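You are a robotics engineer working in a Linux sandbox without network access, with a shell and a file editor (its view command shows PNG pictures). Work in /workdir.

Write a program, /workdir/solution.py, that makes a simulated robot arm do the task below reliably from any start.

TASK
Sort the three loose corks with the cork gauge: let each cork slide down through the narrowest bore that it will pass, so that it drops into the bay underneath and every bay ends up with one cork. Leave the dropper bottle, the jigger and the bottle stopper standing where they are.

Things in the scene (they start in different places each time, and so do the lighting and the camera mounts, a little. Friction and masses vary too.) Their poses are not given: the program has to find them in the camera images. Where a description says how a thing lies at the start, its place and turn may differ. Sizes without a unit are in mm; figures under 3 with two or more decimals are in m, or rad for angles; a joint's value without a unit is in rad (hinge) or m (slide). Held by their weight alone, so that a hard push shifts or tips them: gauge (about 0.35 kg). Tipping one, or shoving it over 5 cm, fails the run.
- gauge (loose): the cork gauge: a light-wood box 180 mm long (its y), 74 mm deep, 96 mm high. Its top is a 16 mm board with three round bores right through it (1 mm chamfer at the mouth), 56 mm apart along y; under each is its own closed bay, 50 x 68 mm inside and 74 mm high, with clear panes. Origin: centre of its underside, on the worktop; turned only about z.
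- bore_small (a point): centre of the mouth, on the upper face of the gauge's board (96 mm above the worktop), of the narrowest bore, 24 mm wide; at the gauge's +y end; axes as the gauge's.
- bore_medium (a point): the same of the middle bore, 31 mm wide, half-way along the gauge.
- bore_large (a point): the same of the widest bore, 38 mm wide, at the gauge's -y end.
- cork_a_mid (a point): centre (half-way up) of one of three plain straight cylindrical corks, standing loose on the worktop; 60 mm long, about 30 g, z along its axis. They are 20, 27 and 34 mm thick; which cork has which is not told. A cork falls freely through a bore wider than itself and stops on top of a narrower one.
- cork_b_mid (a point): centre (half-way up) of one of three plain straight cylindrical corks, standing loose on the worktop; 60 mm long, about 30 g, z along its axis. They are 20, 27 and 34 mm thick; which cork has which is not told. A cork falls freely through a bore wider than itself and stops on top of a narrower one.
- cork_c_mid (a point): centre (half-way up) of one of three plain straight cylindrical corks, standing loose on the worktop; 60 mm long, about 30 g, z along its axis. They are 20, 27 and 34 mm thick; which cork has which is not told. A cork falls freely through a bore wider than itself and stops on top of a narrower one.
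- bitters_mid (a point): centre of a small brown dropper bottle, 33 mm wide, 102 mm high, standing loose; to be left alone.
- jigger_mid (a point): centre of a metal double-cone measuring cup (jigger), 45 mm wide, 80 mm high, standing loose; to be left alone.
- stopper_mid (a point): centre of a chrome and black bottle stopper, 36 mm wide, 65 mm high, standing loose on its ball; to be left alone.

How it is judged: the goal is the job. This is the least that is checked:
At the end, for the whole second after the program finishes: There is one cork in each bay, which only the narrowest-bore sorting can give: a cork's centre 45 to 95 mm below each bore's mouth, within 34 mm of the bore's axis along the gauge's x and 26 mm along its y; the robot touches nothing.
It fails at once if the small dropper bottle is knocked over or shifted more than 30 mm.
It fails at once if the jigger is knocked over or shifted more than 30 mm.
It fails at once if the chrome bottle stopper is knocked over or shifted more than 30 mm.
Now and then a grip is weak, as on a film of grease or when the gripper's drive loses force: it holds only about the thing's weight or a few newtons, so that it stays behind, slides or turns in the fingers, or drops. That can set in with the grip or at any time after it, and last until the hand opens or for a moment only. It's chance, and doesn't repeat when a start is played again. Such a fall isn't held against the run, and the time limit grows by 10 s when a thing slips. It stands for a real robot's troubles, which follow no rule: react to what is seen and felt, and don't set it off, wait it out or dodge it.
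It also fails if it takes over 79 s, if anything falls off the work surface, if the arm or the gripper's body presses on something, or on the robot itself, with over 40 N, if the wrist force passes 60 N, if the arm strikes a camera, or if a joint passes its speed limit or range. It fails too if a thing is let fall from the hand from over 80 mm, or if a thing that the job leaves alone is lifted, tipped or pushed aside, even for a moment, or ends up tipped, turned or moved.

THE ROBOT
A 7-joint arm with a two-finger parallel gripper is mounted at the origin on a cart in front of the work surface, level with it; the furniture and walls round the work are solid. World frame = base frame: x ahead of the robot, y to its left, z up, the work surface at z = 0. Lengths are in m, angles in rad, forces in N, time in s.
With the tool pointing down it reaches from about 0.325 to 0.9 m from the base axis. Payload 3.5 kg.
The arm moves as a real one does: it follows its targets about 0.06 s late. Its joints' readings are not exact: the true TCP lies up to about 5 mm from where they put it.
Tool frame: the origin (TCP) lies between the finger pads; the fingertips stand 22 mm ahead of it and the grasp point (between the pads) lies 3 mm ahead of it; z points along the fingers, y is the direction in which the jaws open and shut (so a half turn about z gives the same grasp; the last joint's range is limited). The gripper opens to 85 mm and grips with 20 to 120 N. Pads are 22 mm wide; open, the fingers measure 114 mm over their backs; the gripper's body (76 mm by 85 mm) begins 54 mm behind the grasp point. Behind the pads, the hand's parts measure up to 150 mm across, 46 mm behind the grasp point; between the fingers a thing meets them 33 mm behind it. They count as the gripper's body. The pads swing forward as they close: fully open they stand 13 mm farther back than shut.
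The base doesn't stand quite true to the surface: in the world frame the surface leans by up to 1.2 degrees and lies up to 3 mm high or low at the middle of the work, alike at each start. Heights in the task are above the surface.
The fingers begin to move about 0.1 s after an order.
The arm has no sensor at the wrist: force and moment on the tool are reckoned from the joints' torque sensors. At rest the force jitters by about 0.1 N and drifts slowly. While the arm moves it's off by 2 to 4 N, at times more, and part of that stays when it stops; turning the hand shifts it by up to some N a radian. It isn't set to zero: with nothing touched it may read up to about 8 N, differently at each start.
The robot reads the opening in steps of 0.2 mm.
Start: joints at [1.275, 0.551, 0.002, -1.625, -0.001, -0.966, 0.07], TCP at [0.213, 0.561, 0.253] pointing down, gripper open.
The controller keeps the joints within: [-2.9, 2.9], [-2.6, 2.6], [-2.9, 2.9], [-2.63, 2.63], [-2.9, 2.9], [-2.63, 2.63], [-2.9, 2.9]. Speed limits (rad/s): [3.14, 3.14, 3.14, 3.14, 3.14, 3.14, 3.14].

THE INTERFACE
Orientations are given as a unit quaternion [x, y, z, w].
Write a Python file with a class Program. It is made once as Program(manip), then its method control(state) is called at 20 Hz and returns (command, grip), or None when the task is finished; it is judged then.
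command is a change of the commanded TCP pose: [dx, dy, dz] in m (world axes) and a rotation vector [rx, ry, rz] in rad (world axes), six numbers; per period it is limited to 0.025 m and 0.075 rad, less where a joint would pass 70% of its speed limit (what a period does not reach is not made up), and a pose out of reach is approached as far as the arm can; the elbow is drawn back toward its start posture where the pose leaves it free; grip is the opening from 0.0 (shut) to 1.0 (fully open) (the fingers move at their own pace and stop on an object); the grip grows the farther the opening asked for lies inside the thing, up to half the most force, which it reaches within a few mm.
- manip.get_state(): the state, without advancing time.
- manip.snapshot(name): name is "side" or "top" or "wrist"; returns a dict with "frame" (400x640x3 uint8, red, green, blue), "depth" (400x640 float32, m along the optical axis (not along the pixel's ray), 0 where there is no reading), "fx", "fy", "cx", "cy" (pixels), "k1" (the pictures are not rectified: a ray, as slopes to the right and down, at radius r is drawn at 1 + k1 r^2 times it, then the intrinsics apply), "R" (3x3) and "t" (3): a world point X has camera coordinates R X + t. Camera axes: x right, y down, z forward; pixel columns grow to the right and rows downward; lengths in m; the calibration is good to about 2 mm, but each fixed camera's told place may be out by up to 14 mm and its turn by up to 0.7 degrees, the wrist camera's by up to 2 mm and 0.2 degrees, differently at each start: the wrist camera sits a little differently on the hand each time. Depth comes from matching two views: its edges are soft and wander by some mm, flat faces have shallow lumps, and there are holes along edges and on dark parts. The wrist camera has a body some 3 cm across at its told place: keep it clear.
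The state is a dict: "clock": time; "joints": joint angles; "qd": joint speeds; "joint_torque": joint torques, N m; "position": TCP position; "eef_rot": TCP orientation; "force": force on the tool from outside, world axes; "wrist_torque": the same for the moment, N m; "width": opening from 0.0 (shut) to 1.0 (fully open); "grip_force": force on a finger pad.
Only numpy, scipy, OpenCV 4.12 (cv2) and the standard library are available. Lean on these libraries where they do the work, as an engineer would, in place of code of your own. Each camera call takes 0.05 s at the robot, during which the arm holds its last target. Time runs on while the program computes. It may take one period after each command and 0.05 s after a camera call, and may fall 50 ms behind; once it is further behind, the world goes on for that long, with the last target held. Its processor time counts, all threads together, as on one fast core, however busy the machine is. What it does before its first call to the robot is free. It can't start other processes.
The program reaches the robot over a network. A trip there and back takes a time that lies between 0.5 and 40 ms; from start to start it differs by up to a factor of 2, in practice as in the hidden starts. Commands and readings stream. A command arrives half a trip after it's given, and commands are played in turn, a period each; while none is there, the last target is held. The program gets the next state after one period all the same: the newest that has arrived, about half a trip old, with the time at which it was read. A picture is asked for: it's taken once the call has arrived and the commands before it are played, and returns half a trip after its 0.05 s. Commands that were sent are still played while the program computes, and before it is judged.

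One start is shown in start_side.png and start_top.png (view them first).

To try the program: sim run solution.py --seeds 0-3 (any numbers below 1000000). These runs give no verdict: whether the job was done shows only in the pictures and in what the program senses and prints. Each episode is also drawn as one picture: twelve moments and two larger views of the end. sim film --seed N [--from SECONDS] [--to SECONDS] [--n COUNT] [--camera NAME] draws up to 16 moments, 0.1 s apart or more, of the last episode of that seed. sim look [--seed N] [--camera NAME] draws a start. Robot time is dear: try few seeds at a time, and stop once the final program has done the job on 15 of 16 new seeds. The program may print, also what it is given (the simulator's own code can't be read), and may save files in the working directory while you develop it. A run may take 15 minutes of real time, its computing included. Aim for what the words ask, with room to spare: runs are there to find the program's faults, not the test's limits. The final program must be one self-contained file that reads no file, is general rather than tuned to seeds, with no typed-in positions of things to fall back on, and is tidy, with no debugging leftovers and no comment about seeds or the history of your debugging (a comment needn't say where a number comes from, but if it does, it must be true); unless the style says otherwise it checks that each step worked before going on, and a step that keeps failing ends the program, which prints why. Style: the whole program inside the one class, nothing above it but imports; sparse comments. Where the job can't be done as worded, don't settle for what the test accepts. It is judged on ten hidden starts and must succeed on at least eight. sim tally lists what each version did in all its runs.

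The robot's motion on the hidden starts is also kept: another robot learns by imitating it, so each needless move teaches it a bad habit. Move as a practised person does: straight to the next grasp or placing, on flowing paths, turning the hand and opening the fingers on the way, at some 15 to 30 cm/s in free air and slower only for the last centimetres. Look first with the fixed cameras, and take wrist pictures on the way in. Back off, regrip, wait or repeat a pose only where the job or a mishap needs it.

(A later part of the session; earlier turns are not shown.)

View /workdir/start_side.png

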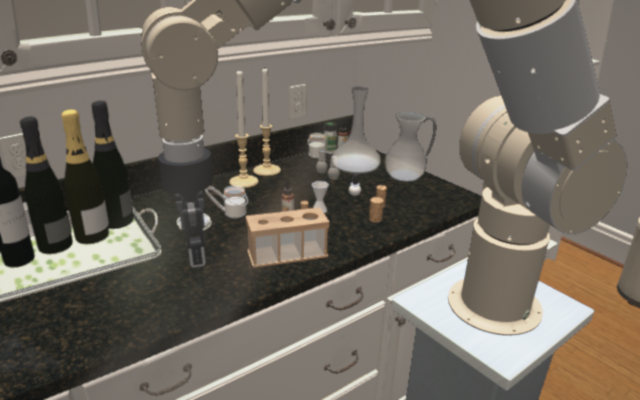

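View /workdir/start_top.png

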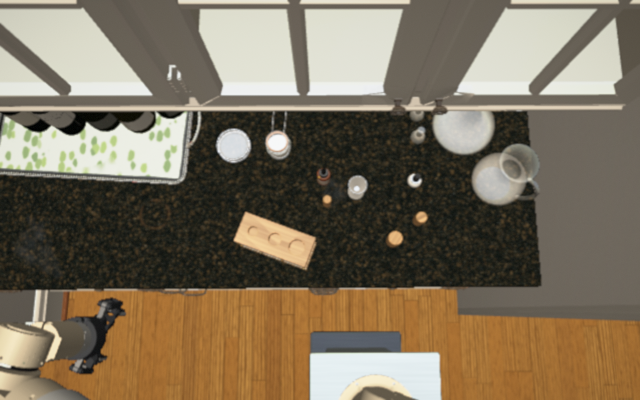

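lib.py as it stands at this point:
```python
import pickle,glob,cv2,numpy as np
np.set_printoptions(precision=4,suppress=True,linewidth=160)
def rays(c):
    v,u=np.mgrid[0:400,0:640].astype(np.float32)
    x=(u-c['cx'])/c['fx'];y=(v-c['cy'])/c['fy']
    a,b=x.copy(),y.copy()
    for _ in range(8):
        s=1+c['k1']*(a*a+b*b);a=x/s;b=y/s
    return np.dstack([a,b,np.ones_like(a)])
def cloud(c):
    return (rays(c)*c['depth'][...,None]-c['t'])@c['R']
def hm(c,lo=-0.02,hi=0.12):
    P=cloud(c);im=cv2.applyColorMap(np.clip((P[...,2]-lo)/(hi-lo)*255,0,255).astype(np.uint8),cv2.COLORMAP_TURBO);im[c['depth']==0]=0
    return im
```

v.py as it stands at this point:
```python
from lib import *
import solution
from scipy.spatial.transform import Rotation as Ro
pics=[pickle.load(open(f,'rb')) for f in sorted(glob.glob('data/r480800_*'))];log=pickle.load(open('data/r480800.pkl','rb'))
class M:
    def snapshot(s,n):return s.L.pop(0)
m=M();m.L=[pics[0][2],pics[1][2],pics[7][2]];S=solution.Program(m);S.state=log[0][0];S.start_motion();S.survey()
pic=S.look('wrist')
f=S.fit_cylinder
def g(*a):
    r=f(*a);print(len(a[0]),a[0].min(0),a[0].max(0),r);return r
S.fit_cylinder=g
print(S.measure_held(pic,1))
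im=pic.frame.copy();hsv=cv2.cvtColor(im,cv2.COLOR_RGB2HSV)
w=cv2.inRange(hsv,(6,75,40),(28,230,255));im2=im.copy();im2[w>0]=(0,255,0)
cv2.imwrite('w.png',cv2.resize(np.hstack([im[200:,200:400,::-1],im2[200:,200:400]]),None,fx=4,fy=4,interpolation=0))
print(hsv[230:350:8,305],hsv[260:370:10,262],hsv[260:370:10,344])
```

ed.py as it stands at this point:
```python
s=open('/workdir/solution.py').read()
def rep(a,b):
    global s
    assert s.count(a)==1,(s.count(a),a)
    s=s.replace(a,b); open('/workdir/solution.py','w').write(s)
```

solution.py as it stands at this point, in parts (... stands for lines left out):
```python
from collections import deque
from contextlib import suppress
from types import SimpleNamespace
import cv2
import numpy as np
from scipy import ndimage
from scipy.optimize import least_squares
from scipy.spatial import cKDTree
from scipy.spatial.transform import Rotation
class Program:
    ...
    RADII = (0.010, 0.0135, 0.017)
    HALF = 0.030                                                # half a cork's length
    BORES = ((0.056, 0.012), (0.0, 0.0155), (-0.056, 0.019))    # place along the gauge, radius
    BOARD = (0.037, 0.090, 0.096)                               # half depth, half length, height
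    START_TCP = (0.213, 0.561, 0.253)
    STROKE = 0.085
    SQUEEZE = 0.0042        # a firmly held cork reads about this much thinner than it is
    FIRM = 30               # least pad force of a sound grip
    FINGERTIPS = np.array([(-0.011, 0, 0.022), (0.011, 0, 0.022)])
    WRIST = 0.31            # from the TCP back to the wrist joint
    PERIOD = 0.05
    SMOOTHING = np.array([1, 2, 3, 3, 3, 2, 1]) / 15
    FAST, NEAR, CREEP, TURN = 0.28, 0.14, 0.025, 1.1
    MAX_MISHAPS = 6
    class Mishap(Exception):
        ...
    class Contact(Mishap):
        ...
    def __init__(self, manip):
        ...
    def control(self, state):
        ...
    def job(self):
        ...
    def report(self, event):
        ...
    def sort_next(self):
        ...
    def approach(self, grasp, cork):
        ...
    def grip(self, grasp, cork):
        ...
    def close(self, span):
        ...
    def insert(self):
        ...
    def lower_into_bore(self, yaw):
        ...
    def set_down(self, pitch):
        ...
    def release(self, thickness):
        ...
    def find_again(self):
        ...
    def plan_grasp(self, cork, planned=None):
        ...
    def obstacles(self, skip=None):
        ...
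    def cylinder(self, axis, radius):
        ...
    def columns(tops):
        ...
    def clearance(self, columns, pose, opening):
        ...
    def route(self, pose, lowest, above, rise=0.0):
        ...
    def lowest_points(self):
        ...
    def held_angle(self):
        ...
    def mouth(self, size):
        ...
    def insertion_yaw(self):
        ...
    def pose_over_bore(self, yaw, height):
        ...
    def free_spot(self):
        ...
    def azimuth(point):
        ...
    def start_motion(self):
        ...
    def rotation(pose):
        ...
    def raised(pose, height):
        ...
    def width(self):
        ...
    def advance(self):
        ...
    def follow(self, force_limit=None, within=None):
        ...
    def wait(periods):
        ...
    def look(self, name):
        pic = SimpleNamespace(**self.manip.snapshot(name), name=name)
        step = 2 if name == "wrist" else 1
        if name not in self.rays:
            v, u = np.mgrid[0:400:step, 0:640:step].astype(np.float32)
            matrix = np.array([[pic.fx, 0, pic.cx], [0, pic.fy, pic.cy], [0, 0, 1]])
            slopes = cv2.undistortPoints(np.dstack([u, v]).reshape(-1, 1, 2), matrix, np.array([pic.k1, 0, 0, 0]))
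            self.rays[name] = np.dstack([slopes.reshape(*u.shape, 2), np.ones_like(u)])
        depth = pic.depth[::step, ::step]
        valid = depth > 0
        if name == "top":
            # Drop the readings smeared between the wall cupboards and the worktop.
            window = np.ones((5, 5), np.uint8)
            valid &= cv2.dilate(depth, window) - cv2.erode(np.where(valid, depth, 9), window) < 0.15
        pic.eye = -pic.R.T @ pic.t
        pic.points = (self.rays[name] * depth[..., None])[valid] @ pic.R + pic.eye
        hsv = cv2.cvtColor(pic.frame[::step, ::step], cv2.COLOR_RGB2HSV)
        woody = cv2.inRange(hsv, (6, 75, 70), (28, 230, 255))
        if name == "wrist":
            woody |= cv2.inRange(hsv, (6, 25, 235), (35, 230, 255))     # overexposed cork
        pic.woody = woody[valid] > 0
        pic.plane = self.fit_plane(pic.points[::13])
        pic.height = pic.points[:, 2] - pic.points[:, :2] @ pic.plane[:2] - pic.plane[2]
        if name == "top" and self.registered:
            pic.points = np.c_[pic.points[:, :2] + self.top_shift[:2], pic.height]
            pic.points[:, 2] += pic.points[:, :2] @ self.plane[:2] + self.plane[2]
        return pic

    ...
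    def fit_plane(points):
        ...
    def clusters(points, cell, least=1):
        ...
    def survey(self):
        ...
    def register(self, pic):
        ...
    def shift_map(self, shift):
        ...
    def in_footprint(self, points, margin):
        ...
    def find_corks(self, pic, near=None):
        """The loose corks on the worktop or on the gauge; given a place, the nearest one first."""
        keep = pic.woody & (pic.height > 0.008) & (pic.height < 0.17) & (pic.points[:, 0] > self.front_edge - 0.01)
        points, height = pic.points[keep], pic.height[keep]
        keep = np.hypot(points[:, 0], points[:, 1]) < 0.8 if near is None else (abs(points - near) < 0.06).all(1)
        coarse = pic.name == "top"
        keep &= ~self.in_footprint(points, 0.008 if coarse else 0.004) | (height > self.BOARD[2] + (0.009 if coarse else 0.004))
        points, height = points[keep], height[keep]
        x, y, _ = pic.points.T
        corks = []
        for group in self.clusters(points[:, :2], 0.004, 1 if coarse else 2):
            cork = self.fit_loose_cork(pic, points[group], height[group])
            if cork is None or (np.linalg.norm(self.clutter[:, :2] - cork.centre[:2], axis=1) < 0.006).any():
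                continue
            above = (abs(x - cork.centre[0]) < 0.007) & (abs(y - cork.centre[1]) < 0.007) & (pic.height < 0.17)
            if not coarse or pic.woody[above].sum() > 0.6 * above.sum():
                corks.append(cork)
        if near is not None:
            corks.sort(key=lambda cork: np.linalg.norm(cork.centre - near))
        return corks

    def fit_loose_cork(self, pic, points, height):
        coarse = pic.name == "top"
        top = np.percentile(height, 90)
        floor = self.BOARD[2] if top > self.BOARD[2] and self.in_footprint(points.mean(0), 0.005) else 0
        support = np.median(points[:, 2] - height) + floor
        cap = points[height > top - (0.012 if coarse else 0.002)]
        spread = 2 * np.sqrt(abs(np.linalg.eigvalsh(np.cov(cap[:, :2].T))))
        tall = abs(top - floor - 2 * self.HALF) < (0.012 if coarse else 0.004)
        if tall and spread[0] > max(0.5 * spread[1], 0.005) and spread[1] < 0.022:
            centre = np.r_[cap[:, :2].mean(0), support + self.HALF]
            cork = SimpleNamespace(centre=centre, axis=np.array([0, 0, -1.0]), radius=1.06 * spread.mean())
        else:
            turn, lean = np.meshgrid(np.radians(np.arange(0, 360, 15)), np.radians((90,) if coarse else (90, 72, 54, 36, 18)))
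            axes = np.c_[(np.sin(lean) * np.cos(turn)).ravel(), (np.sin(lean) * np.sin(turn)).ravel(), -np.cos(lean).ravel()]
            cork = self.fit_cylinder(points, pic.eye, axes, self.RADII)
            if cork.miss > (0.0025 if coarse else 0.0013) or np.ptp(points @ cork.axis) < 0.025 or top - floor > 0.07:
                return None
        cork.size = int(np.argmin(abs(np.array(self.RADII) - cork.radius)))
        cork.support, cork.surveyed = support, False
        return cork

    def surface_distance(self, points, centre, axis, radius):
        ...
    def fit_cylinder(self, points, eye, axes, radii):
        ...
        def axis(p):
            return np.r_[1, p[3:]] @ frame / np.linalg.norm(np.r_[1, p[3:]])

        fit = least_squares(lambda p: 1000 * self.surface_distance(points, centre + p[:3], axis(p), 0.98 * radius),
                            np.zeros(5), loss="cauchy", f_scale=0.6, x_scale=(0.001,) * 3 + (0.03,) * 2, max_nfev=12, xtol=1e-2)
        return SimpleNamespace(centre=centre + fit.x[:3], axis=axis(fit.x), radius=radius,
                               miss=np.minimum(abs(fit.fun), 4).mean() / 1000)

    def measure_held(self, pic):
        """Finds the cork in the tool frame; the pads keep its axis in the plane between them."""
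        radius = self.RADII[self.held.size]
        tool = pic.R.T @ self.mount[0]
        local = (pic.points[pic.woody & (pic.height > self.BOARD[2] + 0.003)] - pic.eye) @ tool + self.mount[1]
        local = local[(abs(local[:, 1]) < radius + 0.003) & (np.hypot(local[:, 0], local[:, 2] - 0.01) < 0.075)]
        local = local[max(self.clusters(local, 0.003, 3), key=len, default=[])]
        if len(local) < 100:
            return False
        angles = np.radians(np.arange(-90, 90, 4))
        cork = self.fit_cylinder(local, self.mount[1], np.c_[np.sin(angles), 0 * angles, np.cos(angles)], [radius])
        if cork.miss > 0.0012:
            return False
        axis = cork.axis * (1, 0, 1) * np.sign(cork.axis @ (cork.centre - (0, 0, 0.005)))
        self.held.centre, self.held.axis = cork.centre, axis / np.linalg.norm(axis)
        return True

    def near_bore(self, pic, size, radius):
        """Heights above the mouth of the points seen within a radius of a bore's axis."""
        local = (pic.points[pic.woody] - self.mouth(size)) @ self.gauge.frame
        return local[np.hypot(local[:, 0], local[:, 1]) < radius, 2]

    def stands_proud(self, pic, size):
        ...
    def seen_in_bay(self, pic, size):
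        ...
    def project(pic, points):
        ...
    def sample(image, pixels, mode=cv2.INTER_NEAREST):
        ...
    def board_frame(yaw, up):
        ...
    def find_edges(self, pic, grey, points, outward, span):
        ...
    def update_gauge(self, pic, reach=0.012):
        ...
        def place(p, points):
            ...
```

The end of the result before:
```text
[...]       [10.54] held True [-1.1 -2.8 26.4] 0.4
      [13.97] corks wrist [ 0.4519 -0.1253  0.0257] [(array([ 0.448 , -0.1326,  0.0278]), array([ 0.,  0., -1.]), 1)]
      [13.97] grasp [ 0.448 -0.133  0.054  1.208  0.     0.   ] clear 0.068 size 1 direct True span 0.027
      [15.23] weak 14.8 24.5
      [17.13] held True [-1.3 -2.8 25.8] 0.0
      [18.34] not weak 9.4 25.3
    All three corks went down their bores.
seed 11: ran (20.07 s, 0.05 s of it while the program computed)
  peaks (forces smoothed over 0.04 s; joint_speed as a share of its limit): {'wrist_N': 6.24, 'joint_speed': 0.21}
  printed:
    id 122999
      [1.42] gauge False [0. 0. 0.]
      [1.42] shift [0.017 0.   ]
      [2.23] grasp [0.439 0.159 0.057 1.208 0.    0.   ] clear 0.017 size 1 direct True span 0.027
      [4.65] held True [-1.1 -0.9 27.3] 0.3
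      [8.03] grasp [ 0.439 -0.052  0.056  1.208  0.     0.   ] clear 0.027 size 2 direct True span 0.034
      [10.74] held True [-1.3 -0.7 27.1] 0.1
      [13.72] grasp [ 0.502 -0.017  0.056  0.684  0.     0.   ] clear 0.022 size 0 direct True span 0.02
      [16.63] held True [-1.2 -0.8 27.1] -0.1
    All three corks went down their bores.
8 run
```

```bash
cd /workdir; grep 'lowered\|gauge True' o.txt | awk '{$1="";print}' | paste -sd' ' | fold -w 200; cat > v.py <<'E'
from lib import *
import solution
ims=[]
for i,k in(('356930',6),('002909',3),('928507',9)):
    t,n,c=pickle.load(open('data/r%s_%02d.pkl'%(i,k),'rb'))
    hsv=cv2.cvtColor(c['frame'],cv2.COLOR_RGB2HSV);w=cv2.inRange(hsv,(6,75,70),(28,230,255))|cv2.inRange(hsv,(6,25,235),(35,230,255))
    h=hm(c,.05,.07);h[w==0]//=3
    ims.append(np.vstack([c['frame'][100:330,200:440,::-1],h[100:330,200:440]]))
cv2.imwrite('w.png',cv2.resize(np.hstack(ims),None,fx=2,fy=2))
E
python3 v.py
```

View /workdir/w.png

```text
 gauge True [-4.3 -2.4 -0.1]  lowered True dF [2.9 2.9 1.5]  gauge True [0.5 0.1 0.1]  lowered True dF [3. 1.3 1.8]  gauge True [ 0.3 0.9 -0.3]  lowered True dF [3.3 2. 1.3]  gauge True [-4.9 -0.5 -0.
8]  lowered True dF [2.1 2.9 1.7]  gauge True [ 1.7 -0.8 0.4]  lowered True dF [2.8 1.7 2.4]  gauge True [-0.2 0.4 -0.2]  lowered True dF [1.9 2.3 2.1]  gauge True [ 2.2 -0.3 -0.2]  gauge True [ 0.3 0
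.5 -0.3]  lowered True dF [2.4 2.1 2.9]  gauge True [-0.3 -0.1 -0. ]  lowered True dF [2.6 2.8 3.2]  gauge True [ 0.6 0.9 -0.5]  lowered True dF [1.7 1.2 2.8]  gauge True [ 0.1 4.4 -0.1]  gauge True [
 0.6 -0.8 -0.5]  lowered True dF [1.7 1.8 1.9]  gauge True [-0. 0.2 0.2]  lowered True dF [2.2 3.5 2.8]  gauge True [ 0. 0.2 -0.1]  lowered True dF [2.1 3.4 1.3]  gauge True [ 1.3 2.7 -0.3]  gauge Tru
e [-0.7 1.6 -0.8]  lowered True dF [1. 2.8 2.1]  gauge True [ 0.7 -0.2 0.2]  lowered True dF [2.5 2.6 2.5]  gauge True [-0.4 -0.1 -0.1]  lowered True dF [2.2 1.7 1.8]  gauge True [-2.2 1. -1.5]  lower
ed True dF [1.5 2. 1.6]  gauge True [ 1. -0.7 0.2]  lowered True dF [1.5 2.8 2.6]  gauge True [-0.1 0.5 -0.1]  lowered True dF [1.7 1.7 2.7]  gauge True [1.6 2.8 0.1]  gauge True [ 0.3 -0.7 -0.5]  low
ered True dF [2.2 1.6 2.1]  gauge True [0.1 0. 0.4]  lowered True dF [1.9 1.2 2.1]  gauge True [-0.1 0.1 -0.2]  lowered True dF [1.7 1.6 1.8]  gauge True [ 2.9 0.6 -1.4]  lowered True dF [2.3 2.5 1.7]
  gauge True [0.2 0.1 0.2]  lowered True dF [1.8 2.5 1.5]  gauge True [-0.8 0.9 -0.5]  lowered True dF [3.9 2.6 1.3]
```

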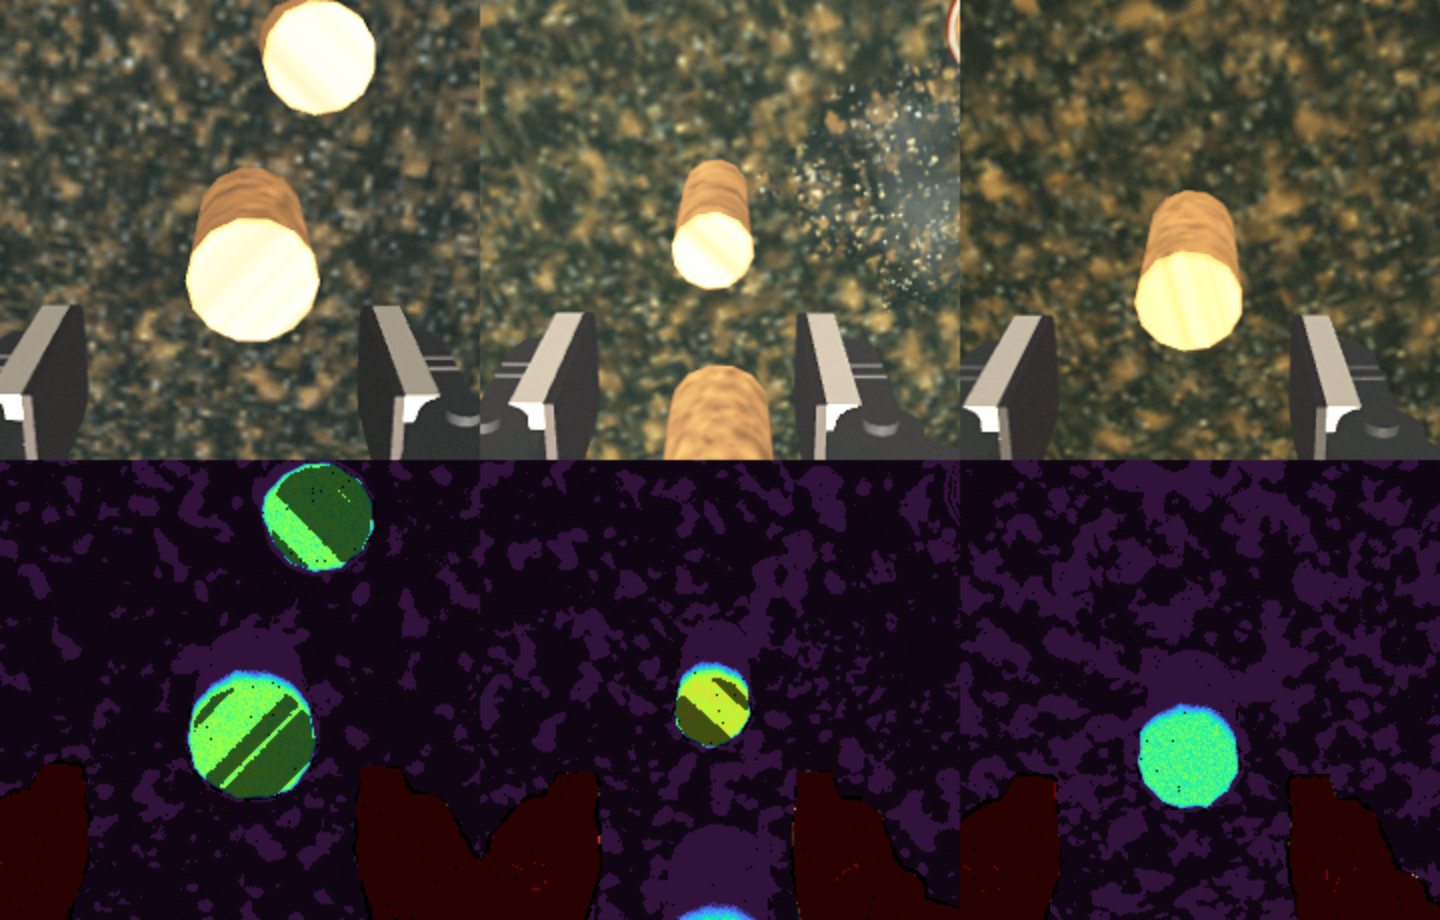

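```bash
cd /workdir; python3 - <<'E'
from ed import rep
import ed
rep("""        woody = cv2.inRange(hsv, (6, 75, 70), (28, 230, 255))
        if name == "wrist":
            woody |= cv2.inRange(hsv, (6, 25, 235), (35, 230, 255))     # overexposed cork
        pic.woody = woody[valid] > 0
""","""        pic.woody = cv2.inRange(hsv, (6, 75, 70), (28, 230, 255))[valid] > 0
        pic.overexposed = (hsv[..., 2][valid] > 238) & (name == "wrist")
""")
s=ed.s
a=s.index("        keep = pic.woody & (pic.height > 0.008)");b=s.index("        x, y, _ = pic.points.T")
rep(s[a:b],'''        coarse = pic.name == "top"
        keep = np.flatnonzero((pic.woody | pic.overexposed) & (pic.height > 0.008) & (pic.height < 0.17))
        points, height, woody = pic.points[keep], pic.height[keep], pic.woody[keep]
        keep = (points[:, 0] > self.front_edge - 0.01) & (np.hypot(points[:, 0], points[:, 1]) < 0.8)
        keep &= ~self.in_footprint(points, 0.008 if coarse else 0.004) | (height > self.BOARD[2] + (0.009 if coarse else 0.004))
        if near is not None:
            keep &= (abs(points - near) < 0.06).all(1)
        if not coarse:
            keep &= (abs(self.in_tool(pic, points) - (0, 0, -0.05)) > (0.04, 0.08, 0.075)).any(1)
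        gap = cKDTree(self.clutter[:, :2]).query(points[keep, :2], distance_upper_bound=0.02)[0]
        keep[keep] = gap > np.where(woody[keep], 0.003, 0.01)
        points, height = points[keep], height[keep]
''')
rep("""        tool = pic.R.T @ self.mount[0]
        local = (pic.points[pic.woody & (pic.height > self.BOARD[2] + 0.003)] - pic.eye) @ tool + self.mount[1]
""","""        local = self.in_tool(pic, pic.points[(pic.woody | pic.overexposed) & (pic.height > self.BOARD[2] + 0.003)])
""")
rep("""    def measure_held(""","""    def in_tool(self, pic, points):
        return (points - pic.eye) @ (pic.R.T @ self.mount[0]) + self.mount[1]

    def measure_held(""")
rep("(pic.points[pic.woody] - self.mouth(size))","(pic.points[pic.woody | pic.overexposed] - self.mouth(size))")
E
cat > inj.py <<'E'

Logged=Program
class Program(Logged):
    "opens the fingers briefly while a cork is carried"
    def __init__(s,m):
        super().__init__(m); s.rng=np.random.default_rng(int(s.id)); s.left=1; s.k=0; s.when=None
    def control(s,st):
        r=super().control(st)
        if r is None: return r
        if s.held and s.left:
            if s.when is None: s.when=s.rng.choice(MODES); s.x=s.rng.uniform()
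            d=np.linalg.norm(st['position'][:2]-s.mouth(s.held.size)[:2]); z=st['position'][2]
            if (s.when=='low' and z>0.085+0.03*s.x) or (s.when=='gauge' and d<0.005+0.05*s.x):
                s.left-=1; s.k=4; s.w=s.held.width+.008; s.p('INJECT',s.when,st['position']); s.when=None
        if s.k: s.k-=1; return r[0],s.w/.085
        return r
E
(cat solution.py tail.py inj.py; echo "MODES=['low','gauge']") > dev.py; sim run dev.py --seeds 12-17 > o.txt; grep -v 'proud False\|gauge True\|lowered True\|drawn' o.txt
```

```text
seed 12: ran (30.23 s)
  peaks (forces smoothed over 0.04 s; joint_speed as a share of its limit): {'wrist_N': 6.29, 'joint_speed': 0.62}
  printed:
    id 735270
      [1.67] shift [ 0.    -0.006]
      [2.48] corks wrist [0.4282 0.0564 0.0312] [(array([0.4343, 0.0543, 0.0315]), array([ 0.,  0., -1.]), 2)]
      [2.48] grasp [0.434 0.054 0.057 1.208 0.    0.   ] clear 0.037 size 2 direct True span 0.034
      [4.05] INJECT low [0.4366 0.0742 0.1005]
      [4.20] weak 0.0 33.7
    4.5 s: the cork slipped out of the fingers
      [4.50] not weak 0.0 19.9
      [5.35] corks wrist None [(array([0.4635, 0.1849, 0.0188]), array([-0.44, -0.9 , -0.  ]), 2)]
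      [6.47] grasp [0.538 0.042 0.057 0.946 0.    0.   ] clear 0.022 size 0 direct True span 0.02
      [9.38] held True [-1.1 -1.5 26.3] 0.2
      [13.27] grasp [ 0.49  -0.125  0.056  0.946  0.     0.   ] clear 0.073 size 1 direct True span 0.027
      [16.48] held True [-1.3 -1.2 26.4] 0.1
      [16.95] weak 19.3 24.2
      [17.05] not weak 58.8 23.1
      [19.12] corks wrist [0.4635 0.1849 0.0188] [(array([0.4636, 0.1817, 0.0193]), array([-0.44, -0.9 , -0.01]), 2)]
      [19.12] grasp [ 0.462  0.178  0.03   1.12  -0.4    0.   ] clear 0.039 size 2 direct False span 0.034
      [23.38] corks wrist [0.4451 0.12   0.0201] [(array([0.4438, 0.1175, 0.0175]), array([-0.27,  0.96,  0.01]), 2)]
      [23.38] grasp [ 0.45   0.095  0.027  1.841 -0.782  0.   ] clear 0.046 size 2 direct True span 0.034
      [26.69] held True [10.5 -1.8 31. ] 46.6
    All three corks went down their bores.
seed 13: ran (24.59 s)
  peaks (forces smoothed over 0.04 s; joint_speed as a share of its limit): {'wrist_N': 7.12, 'joint_speed': 0.22}
  printed:
    id 100929
      [1.42] shift [-0.016 -0.007]
      [2.23] grasp [0.434 0.14  0.058 1.208 0.    0.   ] clear 0.055 size 2 direct True span 0.034
      [3.45] weak 19.4 31.3
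      [3.60] not weak 59.3 29.7
      [3.75] INJECT low [0.443  0.1578 0.1049]
      [3.90] weak 0.0 34.2
    4.2 s: the cork slipped out of the fingers
      [4.20] not weak 0.0 18.7
      [5.05] corks wrist None [(array([0.4618, 0.2083, 0.0319]), array([ 0.,  0., -1.]), 2)]
      [5.77] grasp [0.462 0.207 0.058 1.208 0.    0.   ] clear 0.043 size 2 direct True span 0.034
      [7.93] held True [-1.2 -0.6 26.9] 0.3
      [11.05] grasp [0.445 0.029 0.057 1.208 0.    0.   ] clear 0.059 size 1 direct True span 0.027
      [13.87] held True [-0.9 -0.5 26.6] 0.7
      [17.60] grasp [ 0.47  -0.09   0.056  1.208  0.     0.   ] clear 0.024 size 0 direct True span 0.02
      [20.36] weak 5.7 18.1
      [20.46] not weak 60.0 16.1
      [21.06] held True [-1.1 -0.4 35. ] 0.4
    All three corks went down their bores.
seed 14: ran (28.09 s, 0.06 s of it while the program computed)
  peaks (forces smoothed over 0.04 s; joint_speed as a share of its limit): {'wrist_N': 6.41, 'joint_speed': 0.7}
  printed:
    id 746164
      [2.33] shift [ 0.006 -0.016]
      [3.19] grasp [ 0.515 -0.099  0.054  1.208  0.     0.   ] clear 0.024 size 1 direct True span 0.027
      [5.91] INJECT gauge [0.4503 0.1962 0.1829]
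      [6.06] weak 0.0 27.9
      [6.21] held True [19.4 -9.5 70.7] 87.3
    6.2 s: the cork has turned too far in the fingers
    6.3 s: the cork slipped out of the fingers
      [6.32] not weak 0.0 17.9
      [7.17] corks wrist None [(array([0.4392, 0.2807, 0.1112]), array([ 0.06, -1.  , -0.01]), 1), (array([0.4922, 0.1162, 0.0298]), array([-0.  , -0.01, -1.  ]), 2)]
      [8.28] corks wrist [0.4392 0.2807 0.1112] [(array([0.4398, 0.278 , 0.1094]), array([-0.07,  1.  , -0.  ]), 1)]
      [8.28] grasp [ 0.441  0.255  0.122  1.636 -0.785  0.   ] clear 0.002 size 1 direct True span 0.027
      [11.59] held True [ 7.7 -1.  26.3] 45.8
      [11.71] weak 16.3 24.7
      [12.76] not weak 15.5 24.7
      [14.28] grasp [0.495 0.123 0.056 1.821 0.    0.   ] clear -0.008 size 0 direct True span 0.02
    14.3 s: there is no room for the fingers round the cork
      [15.13] corks wrist None [(array([0.5013, 0.0337, 0.0294]), array([ 0.,  0., -1.]), 2), (array([0.495 , 0.1219, 0.0302]), array([ 0.,  0., -1.]), 0)]
      [16.85] grasp [0.502 0.033 0.055 0.25  0.    0.   ] clear 0.022 size 2 direct True span 0.034
      [19.17] held True [-1.  -1.2 25.8] 0.5
      [21.89] grasp [ 0.496  0.123  0.056 -0.535  0.     0.   ] clear 0.009 size 0 direct True span 0.02
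      [24.65] held True [-1.2 -0.9 25.9] -0.3
    All three corks went down their bores.
seed 15: ran (35.53 s)
  peaks (forces smoothed over 0.04 s; joint_speed as a share of its limit): {'wrist_N': 27.57, 'joint_speed': 0.7}
  printed:
    id 429957
      [1.82] gauge False [0. 0. 0.]
      [1.82] shift [-0.003 -0.006]
      [2.63] grasp [0.441 0.013 0.058 1.208 0.    0.   ] clear 0.024 size 2 direct True span 0.034
      [4.74] INJECT gauge [0.4283 0.1651 0.184 ]
      [4.89] weak 0.0 33.6
      [4.99] held True [14.4 -0.3 61.3] -38.5
    5.2 s: the cork slipped out of the fingers
      [5.16] not weak 0.0 25.0
      [6.01] corks wrist None [(array([0.4561, 0.2345, 0.1159]), array([-0.29, -0.96, -0.  ]), 2)]
      [7.08] grasp [0.515 0.042 0.058 1.208 0.    0.   ] clear 0.029 size 1 direct True span 0.027
      [10.18] held True [-0.6 -3.2 26.9] 0.7
    11.1 s: the cork met the rim, aiming again
      [11.05] lowered False dF [1.9 1.7 1.2]
      [12.35] held True [-0.7 -3.2 27.1] 0.6
      [15.73] grasp [ 0.511 -0.076  0.057  1.208  0.     0.   ] clear 0.028 size 0 direct True span 0.02
      [19.15] held True [-1.2 -2.7 26.4] -0.1
      [21.88] corks wrist [0.4561 0.2345 0.1159] [(array([0.4764, 0.2157, 0.1153]), array([ 0.95,  0.32, -0.  ]), 2)]
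      [23.29] corks wrist [0.4764 0.2157 0.1153] [(array([0.4768, 0.2208, 0.1155]), array([-0.94, -0.33,  0.01]), 2)]
      [23.29] grasp [0.477 0.221 0.126 0.338 0.    0.   ] clear 0.004 size 2 direct False span 0.034
      [28.51] corks wrist [0.4253 0.045  0.021 ] [(array([0.4226, 0.0381, 0.0174]), array([-0.16,  0.99,  0.01]), 2)]
      [28.88] corks wrist [0.4226 0.0381 0.0174] [(array([0.4226, 0.0382, 0.0173]), array([-0.16,  0.99,  0.  ]), 2)]
      [28.88] grasp [ 0.426  0.015  0.027  1.733 -0.784  0.   ] clear 0.036 size 2 direct True span 0.034
      [32.08] held True [10.3 -2.7 24.4] 45.1
    All three corks went down their bores.
seed 16: ran (20.55 s)
  peaks (forces smoothed over 0.04 s; joint_speed as a share of its limit): {'wrist_N': 6.31, 'joint_speed': 0.24}
  printed:
    id 862530
      [1.82] gauge False [0. 0. 0.]
      [1.82] shift [0.013 0.013]
      [2.58] corks wrist [0.4504 0.0345 0.0312] [(array([0.4522, 0.0288, 0.031 ]), array([ 0.,  0., -1.]), 0)]
      [2.58] grasp [0.452 0.029 0.057 1.208 0.    0.   ] clear 0.04 size 0 direct True span 0.02
      [5.40] INJECT gauge [0.534  0.3591 0.1845]
      [5.50] held True [-1.2 -1.5 26.6] 0.3
      [5.62] weak 0.0 23.9
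    5.9 s: the cork slipped out of the fingers
      [5.92] not weak 0.0 5.7
      [6.87] corks wrist None []
      [8.78] grasp [ 0.475 -0.054  0.056  0.946  0.     0.   ] clear 0.024 size 1 direct True span 0.027
      [11.75] held True [-1.1 -1.5 26.6] 0.2
      [14.73] grasp [ 0.521  0.143  0.057 -0.101  0.     0.   ] clear 0.011 size 2 direct True span 0.034
      [17.10] held True [-1.5 -1.7 26.4] -0.3
    All three corks went down their bores.
seed 17: ran (1.42 s)
  peaks (forces smoothed over 0.04 s; joint_speed as a share of its limit): {'wrist_N': 0.23, 'joint_speed': 0.0}
  printed:
    id 633019
    Stopped: the top camera does not show the gauge and three corks.
6 run
```

```bash
cd /workdir; tail -7 o.txt; cat > v.py <<'E'
from lib import *
import solution,sys
i=sys.argv[1]
pics=[pickle.load(open(f,'rb')) for f in sorted(glob.glob('data/r%s_*'%i))];log=pickle.load(open('data/r%s.pkl'%i,'rb'))
class M:
    def snapshot(s,n):return s.L.pop(0)
m=M();m.L=[pics[0][2],pics[1][2]];S=solution.Program(m);S.state=log[0][0];S.start_motion()
f=S.fit_loose_cork
def g(pic,p,h):
    r=f(pic,p,h);print(len(p),p.mean(0),np.percentile(h,90),r);return r
S.fit_loose_cork=g
print(S.survey(),S.gauge,S.corks)
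c=pics[1][2]
cv2.imwrite('w.png',cv2.resize(np.vstack([c['frame'][90:310,140:520,::-1],hm(c)[90:310,140:520]]),None,fx=3,fy=3,interpolation=0))
E
python3 v.py 633019
cat > v3.py <<'E'
from lib import *
import sys
log=pickle.load(open('data/r%s.pkl'%sys.argv[1],'rb'))
for k,(st,p,o) in enumerate(log):
    if float(sys.argv[2])<=st['clock']<=float(sys.argv[3]) and k%4==0:print(round(st['clock'],2),p[:5].round(3),((st['position']-log[k-2][1][:3])*1e3).round(0),st['joints'].round(2),abs(st['qd']).max().round(2),abs(st['qd']).argmax()+1)
E
python3 v3.py 746164 7 17; python3 v3.py 735270 17 28
```

View /workdir/w.png

```text
    Stopped: the top camera does not show the gauge and three corks.
seed 12 drawn, picture: /workdir/pics/film_30_12.png
seed 13 drawn, picture: /workdir/pics/film_30_13.png
seed 14 drawn, picture: /workdir/pics/film_30_14.png
seed 15 drawn, picture: /workdir/pics/film_30_15.png
seed 16 drawn, picture: /workdir/pics/film_30_16.png
6 run
211 [ 0.4396 -0.0707  0.0406] 0.05966307121158557 namespace(centre=array([ 0.4388, -0.0681,  0.03  ]), axis=array([ 0.,  0., -1.]), radius=np.float64(0.015336505664728842), size=2, support=np.float64(0.0), surveyed=False)
146 [0.4702 0.0852 0.043 ] 0.06194000579677657 namespace(centre=array([0.4685, 0.0872, 0.03  ]), axis=array([ 0.,  0., -1.]), radius=np.float64(0.012685182859824349), size=1, support=np.float64(0.0), surveyed=False)
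88 [ 0.5101 -0.0616  0.038 ] 0.058820372940761506 namespace(centre=array([ 0.5099, -0.0599,  0.03  ]), axis=array([ 0.,  0., -1.]), radius=np.float64(0.009323943118030715), size=0, support=np.float64(0.0), surveyed=False)
106 [0.5825 0.1062 0.0428] 0.0658092931147663 namespace(centre=array([0.584 , 0.1073, 0.03  ]), axis=array([ 0.,  0., -1.]), radius=np.float64(0.012152100643928444), size=1, support=np.float64(0.0), surveyed=False)
29 [0.6437 0.2249 0.0642] 0.072163957523149 None
False namespace(centre=array([0.4235, 0.2638, 0.096 ]), frame=array([[ 0.9682,  0.2502,  0.    ],
       [-0.2502,  0.9682,  0.    ],
       [-0.    , -0.    ,  1.    ]])) [namespace(centre=array([ 0.4388, -0.0681,  0.03  ]), axis=array([ 0.,  0., -1.]), radius=np.float64(0.015336505664728842), size=2, support=np.float64(0.0), surveyed=False), namespace(centre=array([0.4685, 0.0872, 0.03  ]), axis=array([ 0.,  0., -1.]), radius=np.float64(0.012685182859824349), size=1, support=np.float64(0.0), surveyed=False), namespace(centre=array([ 0.5099, -0.0599,  0.03  ]), axis=array([ 0.,  0., -1.]), radius=np.float64(0.009323943118030715), size=0, support=np.float64(0.0), surveyed=False), namespace(centre=array([0.584 , 0.1073, 0.03  ]), axis=array([ 0.,  0., -1.]), radius=np.float64(0.012152100643928444), size=1, support=np.float64(0.0), surveyed=False)]
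7.17 [ 0.44   0.245  0.19   1.209 -0.003] [-1. -1. -2.] [ 0.67  0.53 -0.11 -1.91  0.09 -0.71 -0.7 ] 0.12 2
7.42 [ 0.44   0.246  0.191  1.262 -0.1  ] [ 1.  2. -1.] [ 0.65  0.52 -0.09 -1.93  0.1  -0.68 -0.74] 0.65 7
7.62 [ 0.44   0.25   0.193  1.366 -0.289] [-1.  1.  0.] [ 0.49  0.45  0.02 -2.02  0.23 -0.56 -0.99] 1.81 7
7.83 [ 0.44   0.253  0.196  1.472 -0.482] [-0. -0.  2.] [ 0.2   0.39  0.24 -2.1   0.48 -0.5  -1.41] 2.19 7
8.03 [ 0.441  0.256  0.198  1.576 -0.672] [ 1. -1.  2.] [-0.08  0.41  0.44 -2.13  0.74 -0.54 -1.84] 2.01 7
8.22 [ 0.441  0.258  0.191  1.632 -0.775] [ 2. -4. -1.] [-0.25  0.49  0.52 -2.13  0.88 -0.64 -2.14] 0.86 7
8.49 [ 0.441  0.256  0.173  1.636 -0.782] [1. 0. 2.] [-0.26  0.54  0.52 -2.12  0.92 -0.66 -2.23] 0.28 7
8.69 [ 0.441  0.255  0.147  1.636 -0.785] [ 0. -0.  1.] [-0.26  0.6   0.5  -2.12  0.95 -0.63 -2.3 ] 0.36 7
8.89 [ 0.441  0.255  0.127  1.636 -0.785] [-0. -0.  0.] [-0.26  0.66  0.49 -2.12  0.97 -0.6  -2.37] 0.27 7
9.09 [ 0.441  0.255  0.122  1.636 -0.785] [-0. -0. -0.] [-0.25  0.69  0.48 -2.11  0.99 -0.58 -2.4 ] 0.09 7
9.29 [ 0.441  0.255  0.122  1.636 -0.785] [ 0. -0.  0.] [-0.24  0.69  0.47 -2.11  1.   -0.59 -2.41] 0.09 7
9.49 [ 0.441  0.255  0.129  1.636 -0.785] [ 0. -0. -0.] [-0.23  0.69  0.45 -2.11  1.01 -0.6  -2.42] 0.08 3
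9.69 [ 0.441  0.255  0.16   1.64  -0.772] [-1. -0. -2.] [-0.22  0.65  0.43 -2.1   1.   -0.64 -2.38] 0.41 2
9.89 [ 0.441  0.255  0.174  1.68  -0.632] [ 1. -2.  0.] [-0.14  0.56  0.38 -2.08  0.92 -0.68 -2.24] 1.1 7
10.09 [ 0.439  0.256  0.175  1.741 -0.421] [-1.  0.  3.] [ 0.07  0.5   0.27 -2.03  0.69 -0.66 -1.97] 1.46 7
10.29 [ 0.438  0.256  0.176  1.801 -0.209] [-2.  1.  2.] [ 0.31  0.49  0.13 -1.98  0.43 -0.65 -1.69] 1.35 7
10.49 [0.437 0.256 0.177 1.862 0.002] [-2.  1.  2.] [ 0.56  0.51 -0.02 -1.94  0.19 -0.66 -1.44] 1.2 1
10.69 [0.436 0.257 0.178 1.922 0.214] [-2.  1.  2.] [ 0.79  0.58 -0.16 -1.9  -0.01 -0.7  -1.23] 1.05 1
10.89 [0.435 0.257 0.179 1.983 0.425] [-2.  2.  1.] [ 0.98  0.66 -0.28 -1.87 -0.18 -0.75 -1.06] 0.89 1
11.09 [0.434 0.257 0.18  2.043 0.635] [-2.  2.  0.] [ 1.15  0.76 -0.38 -1.85 -0.31 -0.8  -0.93] 0.75 1
11.29 [0.433 0.258 0.178 2.08  0.765] [-3.  3. -2.] [ 1.27  0.87 -0.45 -1.85 -0.41 -0.84 -0.82] 0.45 2
11.49 [0.433 0.258 0.173 2.083 0.775] [-2.  2. -2.] [ 1.3   0.91 -0.47 -1.85 -0.44 -0.85 -0.78] 0.06 7
11.76 [0.433 0.258 0.17  2.083 0.78 ] [ 0. -1.  1.] [ 1.3   0.91 -0.47 -1.85 -0.45 -0.84 -0.77] 0.04 7
11.96 [0.433 0.26  0.161 2.083 0.789] [ 0. -1.  1.] [ 1.3   0.93 -0.46 -1.85 -0.46 -0.84 -0.76] 0.13 2
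12.16 [0.432 0.26  0.154 2.083 0.789] [-0.  0. -1.] [ 1.3   0.95 -0.46 -1.85 -0.46 -0.83 -0.74] 0.05 2
12.36 [0.432 0.26  0.148 2.083 0.789] [-0.  0.  0.] [ 1.3   0.95 -0.45 -1.85 -0.46 -0.82 -0.73] 0.05 7
12.56 [0.432 0.26  0.135 2.083 0.789] [0. 0. 1.] [ 1.3   0.97 -0.45 -1.85 -0.47 -0.81 -0.72] 0.12 2
12.76 [0.432 0.26  0.125 2.083 0.789] [-0. -0. -1.] [ 1.29  0.99 -0.44 -1.86 -0.47 -0.79 -0.71] 0.1 2
12.96 [0.432 0.26  0.128 2.083 0.789] [-0. -0. -0.] [ 1.29  1.   -0.44 -1.86 -0.47 -0.78 -0.7 ] 0.01 5
13.16 [0.432 0.26  0.153 2.083 0.789] [-1. -1. -2.] [ 1.29  0.98 -0.44 -1.86 -0.47 -0.8  -0.71] 0.25 2
13.43 [0.437 0.248 0.167 2.061 0.722] [-1.  2. -2.] [ 1.29  0.92 -0.44 -1.85 -0.47 -0.84 -0.75] 0.34 2
13.62 [0.452 0.214 0.16  1.996 0.528] [-1.  4.  0.] [ 1.17  0.83 -0.41 -1.89 -0.43 -0.77 -0.83] 0.94 1
13.82 [0.468 0.177 0.152 1.927 0.319] [-0.  0.  2.] [ 0.95  0.72 -0.32 -1.94 -0.33 -0.66 -0.99] 1.26 1
14.03 [0.483 0.141 0.145 1.861 0.119] [-1. -1.  3.] [ 0.67  0.63 -0.19 -1.97 -0.2  -0.6  -1.21] 1.52 1
14.22 [0.492 0.121 0.134 1.824 0.008] [ 1. -5.  4.] [ 0.39  0.58 -0.04 -1.98 -0.06 -0.58 -1.42] 0.99 1
14.48 [0.492 0.12  0.123 1.821 0.   ] [ 1. -1.  3.] [ 0.32  0.6   0.   -1.99 -0.01 -0.55 -1.49] 0.17 2
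14.68 [0.492 0.12  0.135 1.821 0.   ] [-2.  1. -2.] [ 0.32  0.61  0.   -1.99 -0.   -0.55 -1.49] 0.13 6
14.88 [0.488 0.12  0.17  1.821 0.   ] [-1.  0. -2.] [ 0.33  0.57 -0.01 -1.97  0.   -0.61 -1.5 ] 0.39 6
15.08 [0.48  0.12  0.189 1.821 0.   ] [1. 1. 2.] [ 0.34  0.5  -0.02 -1.97  0.01 -0.67 -1.5 ] 0.22 2
15.35 [0.481 0.116 0.187 1.751 0.   ] [-1.  0. -0.] [ 0.35  0.49 -0.03 -1.97  0.02 -0.68 -1.49] 0.22 7
15.55 [0.484 0.105 0.18  1.546 0.   ] [-1.  0. -0.] [ 0.36  0.51 -0.07 -1.96  0.05 -0.68 -1.4 ] 0.7 7
15.75 [0.487 0.093 0.171 1.326 0.   ] [-2. -0. -1.] [ 0.37  0.55 -0.12 -1.94  0.1  -0.67 -1.25] 0.74 7
15.95 [0.49  0.081 0.163 1.106 0.   ] [-2. -0. -1.] [ 0.38  0.58 -0.17 -1.93  0.15 -0.66 -1.1 ] 0.74 7
16.15 [0.493 0.069 0.155 0.886 0.   ] [-2.  0. -1.] [ 0.38  0.61 -0.21 -1.91  0.2  -0.65 -0.95] 0.74 7
16.35 [0.496 0.057 0.146 0.666 0.   ] [-2.  1. -1.] [ 0.38  0.64 -0.25 -1.9   0.25 -0.64 -0.81] 0.75 7
16.55 [0.499 0.044 0.138 0.446 0.   ] [-2.  1. -1.] [ 0.38  0.67 -0.29 -1.89  0.3  -0.64 -0.65] 0.76 7
16.75 [0.501 0.035 0.127 0.277 0.   ] [-1.  1. -1.] [ 0.37  0.7  -0.32 -1.87  0.35 -0.63 -0.51] 0.61 7
17.05 [ 0.482  0.334  0.159  0.946 -0.004] [-0. -1. -0.] [ 0.71  0.66 -0.06 -1.72  0.07 -0.76 -0.33] 0.08 6
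17.25 [ 0.482  0.334  0.153  0.946 -0.004] [ 0. -0.  0.] [ 0.71  0.67 -0.05 -1.72  0.07 -0.75 -0.33] 0.06 6
17.45 [ 0.481  0.334  0.138  0.946 -0.004] [0. 0. 2.] [ 0.7   0.68 -0.05 -1.73  0.07 -0.73 -0.33] 0.15 6
17.65 [ 0.481  0.334  0.127  0.946 -0.004] [-1. -1. -0.] [ 0.7   0.7  -0.05 -1.74  0.07 -0.7  -0.33] 0.12 6
17.85 [ 0.481  0.334  0.126  0.946 -0.004] [-0. -0. -1.] [ 0.7   0.71 -0.04 -1.74  0.06 -0.69 -0.33] 0.02 5
18.05 [ 0.481  0.334  0.139  0.946 -0.004] [-0. -0. -1.] [ 0.7   0.71 -0.04 -1.74  0.06 -0.69 -0.33] 0.11 6
18.32 [ 0.481  0.331  0.166  0.95  -0.013] [3. 2. 6.] [ 0.7   0.66 -0.04 -1.73  0.06 -0.74 -0.32] 0.06 2
18.52 [ 0.476  0.293  0.163  0.992 -0.11 ] [2. 6. 1.] [ 0.67  0.62 -0.04 -1.78  0.07 -0.7  -0.38] 0.79 6
18.72 [ 0.469  0.239  0.152  1.054 -0.251] [0. 4. 2.] [ 0.53  0.54  0.02 -1.97  0.15 -0.49 -0.61] 1.51 7
18.92 [ 0.463  0.193  0.136  1.106 -0.37 ] [1. 3. 4.] [ 0.22  0.47  0.23 -2.15  0.31 -0.29 -0.96] 1.94 1
19.12 [ 0.462  0.181  0.116  1.12  -0.4  ] [ 2. -4.  4.] [-0.08  0.48  0.46 -2.27  0.43 -0.17 -1.22] 0.68 1
19.38 [ 0.462  0.18   0.096  1.12  -0.4  ] [ 2. -1.  4.] [-0.11  0.52  0.49 -2.28  0.45 -0.12 -1.27] 0.24 2
19.57 [ 0.462  0.178  0.069  1.12  -0.4  ] [0. 1. 2.] [-0.12  0.58  0.51 -2.29  0.46 -0.06 -1.3 ] 0.35 6
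19.77 [ 0.462  0.178  0.043  1.12  -0.4  ] [-0.  1.  1.] [-0.13  0.65  0.52 -2.3   0.45  0.01 -1.32] 0.34 2
19.98 [ 0.462  0.178  0.031  1.12  -0.4  ] [-1.  1. -0.] [-0.14  0.71  0.53 -2.31  0.43  0.07 -1.32] 0.17 2
20.18 [ 0.462  0.178  0.03   1.12  -0.4  ] [ 0.  0. -0.] [-0.14  0.72  0.53 -2.31  0.42  0.08 -1.31] 0.07 5
20.38 [ 0.462  0.178  0.031  1.12  -0.4  ] [ 0. -0.  1.] [-0.14  0.72  0.53 -2.31  0.4   0.09 -1.29] 0.07 7
20.57 [ 0.462  0.178  0.051  1.12  -0.4  ] [-1. -0. -2.] [-0.14  0.71  0.53 -2.31  0.39  0.07 -1.28] 0.22 6
20.77 [ 0.462  0.178  0.09   1.12  -0.4  ] [-1. -0. -3.] [-0.13  0.63  0.53 -2.31  0.39 -0.   -1.25] 0.54 2
20.98 [ 0.461  0.174  0.119  1.164 -0.4  ] [-0.  0. -1.] [-0.13  0.52  0.52 -2.3   0.4  -0.1  -1.23] 0.5 6
21.18 [ 0.457  0.158  0.108  1.351 -0.4  ] [1. 2. 5.] [-0.19  0.49  0.56 -2.3   0.36 -0.18 -1.31] 0.78 7
21.38 [ 0.452  0.139  0.088  1.571 -0.4  ] [-0.  0.  3.] [-0.29  0.56  0.61 -2.28  0.27 -0.26 -1.48] 0.84 7
21.57 [ 0.447  0.122  0.067  1.772 -0.4  ] [-0.  0.  2.] [-0.34  0.62  0.62 -2.25  0.16 -0.34 -1.64] 0.75 7
21.77 [ 0.446  0.116  0.046  1.834 -0.4  ] [ 1. -0.  3.] [-0.35  0.68  0.6  -2.22  0.09 -0.38 -1.76] 0.34 7
21.98 [ 0.446  0.116  0.038  1.834 -0.4  ] [-1. -0.  0.] [-0.33  0.72  0.57 -2.2   0.1  -0.36 -1.8 ] 0.15 7
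22.18 [ 0.446  0.116  0.033  1.834 -0.4  ] [ 0. -0.  1.] [-0.31  0.73  0.55 -2.19  0.12 -0.35 -1.83] 0.14 7
22.38 [ 0.446  0.116  0.031  1.834 -0.4  ] [-0. -0.  0.] [-0.3   0.74  0.53 -2.19  0.14 -0.35 -1.85] 0.13 7
22.57 [ 0.446  0.116  0.034  1.834 -0.4  ] [ 0. -0. -0.] [-0.29  0.74  0.51 -2.18  0.16 -0.35 -1.88] 0.11 5
22.77 [ 0.446  0.116  0.061  1.834 -0.403] [-2.  0. -3.] [-0.29  0.72  0.51 -2.17  0.19 -0.38 -1.89] 0.28 6
22.98 [ 0.447  0.111  0.087  1.834 -0.505] [-0.  2.  0.] [-0.32  0.65  0.53 -2.17  0.24 -0.47 -1.93] 0.55 6
23.18 [ 0.45   0.101  0.098  1.834 -0.706] [1. 1. 2.] [-0.5   0.68  0.64 -2.13  0.34 -0.6  -2.09] 1.04 1
23.38 [ 0.451  0.098  0.091  1.835 -0.782] [ 1. -4. -1.] [-0.63  0.77  0.68 -2.07  0.4  -0.72 -2.21] 0.34 7
23.64 [ 0.45   0.096  0.071  1.839 -0.782] [0. 0. 3.] [-0.63  0.8   0.66 -2.05  0.41 -0.73 -2.25] 0.2 2
23.84 [ 0.45   0.095  0.045  1.841 -0.782] [-0.  1.  2.] [-0.6   0.86  0.63 -2.04  0.41 -0.71 -2.29] 0.31 2
24.04 [ 0.45   0.095  0.029  1.841 -0.782] [-1.  0. -0.] [-0.59  0.91  0.6  -2.02  0.41 -0.68 -2.32] 0.18 2
24.24 [ 0.45   0.095  0.027  1.841 -0.782] [-0. -0. -0.] [-0.58  0.92  0.58 -2.01  0.42 -0.68 -2.34] 0.08 7
24.44 [ 0.45   0.095  0.028  1.841 -0.782] [ 0. -0. -0.] [-0.57  0.92  0.57 -2.    0.43 -0.68 -2.35] 0.07 7
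24.64 [ 0.45   0.095  0.048  1.841 -0.782] [-1.  0. -2.] [-0.56  0.91  0.55 -2.    0.45 -0.7  -2.36] 0.16 2
24.84 [ 0.45   0.104  0.082  1.853 -0.716] [ 1. -2. -3.] [-0.55  0.84  0.54 -2.01  0.48 -0.74 -2.35] 0.51 2
25.04 [ 0.451  0.128  0.107  1.889 -0.515] [ 1. -4. -1.] [-0.41  0.71  0.48 -2.04  0.47 -0.71 -2.26] 1.11 1
25.24 [ 0.451  0.155  0.131  1.928 -0.299] [-0. -1.  1.] [-0.15  0.59  0.36 -2.06  0.38 -0.64 -2.06] 1.47 1
25.44 [ 0.452  0.182  0.155  1.967 -0.082] [-2. -1.  2.] [ 0.17  0.52  0.19 -2.05  0.2  -0.6  -1.78] 1.68 1
25.64 [0.452 0.209 0.172 2.006 0.134] [-2. -0.  2.] [ 0.5   0.52 -0.   -2.   -0.01 -0.62 -1.48] 1.62 1
25.84 [0.453 0.236 0.177 2.045 0.351] [-2.  0.  3.] [ 0.8   0.58 -0.17 -1.95 -0.2  -0.66 -1.21] 1.33 1
26.04 [0.453 0.263 0.179 2.084 0.567] [-3. -0.  1.] [ 1.03  0.7  -0.3  -1.89 -0.34 -0.74 -1.  ] 1.0 1
26.24 [0.454 0.285 0.18  2.116 0.747] [-4.  1. -1.] [ 1.2   0.82 -0.38 -1.82 -0.44 -0.84 -0.85] 0.65 1
26.44 [0.454 0.29  0.175 2.122 0.782] [-5.  4. -4.] [ 1.27  0.91 -0.41 -1.78 -0.49 -0.9  -0.79] 0.16 2
26.64 [0.454 0.29  0.173 2.122 0.782] [-1. -0.  1.] [ 1.26  0.91 -0.41 -1.78 -0.5  -0.9  -0.77] 0.03 6
26.9 [0.452 0.292 0.173 2.122 0.791] [ 1. -1.  1.] [ 1.26  0.92 -0.41 -1.78 -0.5  -0.89 -0.77] 0.04 6
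27.1 [0.45  0.295 0.167 2.122 0.8  ] [ 0. -0.  1.] [ 1.28  0.93 -0.41 -1.77 -0.5  -0.91 -0.76] 0.09 2
27.3 [0.45  0.295 0.159 2.122 0.8  ] [-0.  0.  0.] [ 1.28  0.94 -0.41 -1.77 -0.51 -0.9  -0.75] 0.06 2
27.5 [0.45  0.296 0.154 2.122 0.8  ] [-0.  0.  0.] [ 1.28  0.95 -0.4  -1.77 -0.51 -0.89 -0.74] 0.04 7
27.7 [0.449 0.296 0.14  2.122 0.8  ] [-0.  0.  1.] [ 1.28  0.96 -0.4  -1.78 -0.51 -0.88 -0.73] 0.1 2
27.9 [0.449 0.296 0.127 2.122 0.8  ] [-0. -0.  0.] [ 1.27  0.99 -0.4  -1.78 -0.51 -0.86 -0.71] 0.14 2
```

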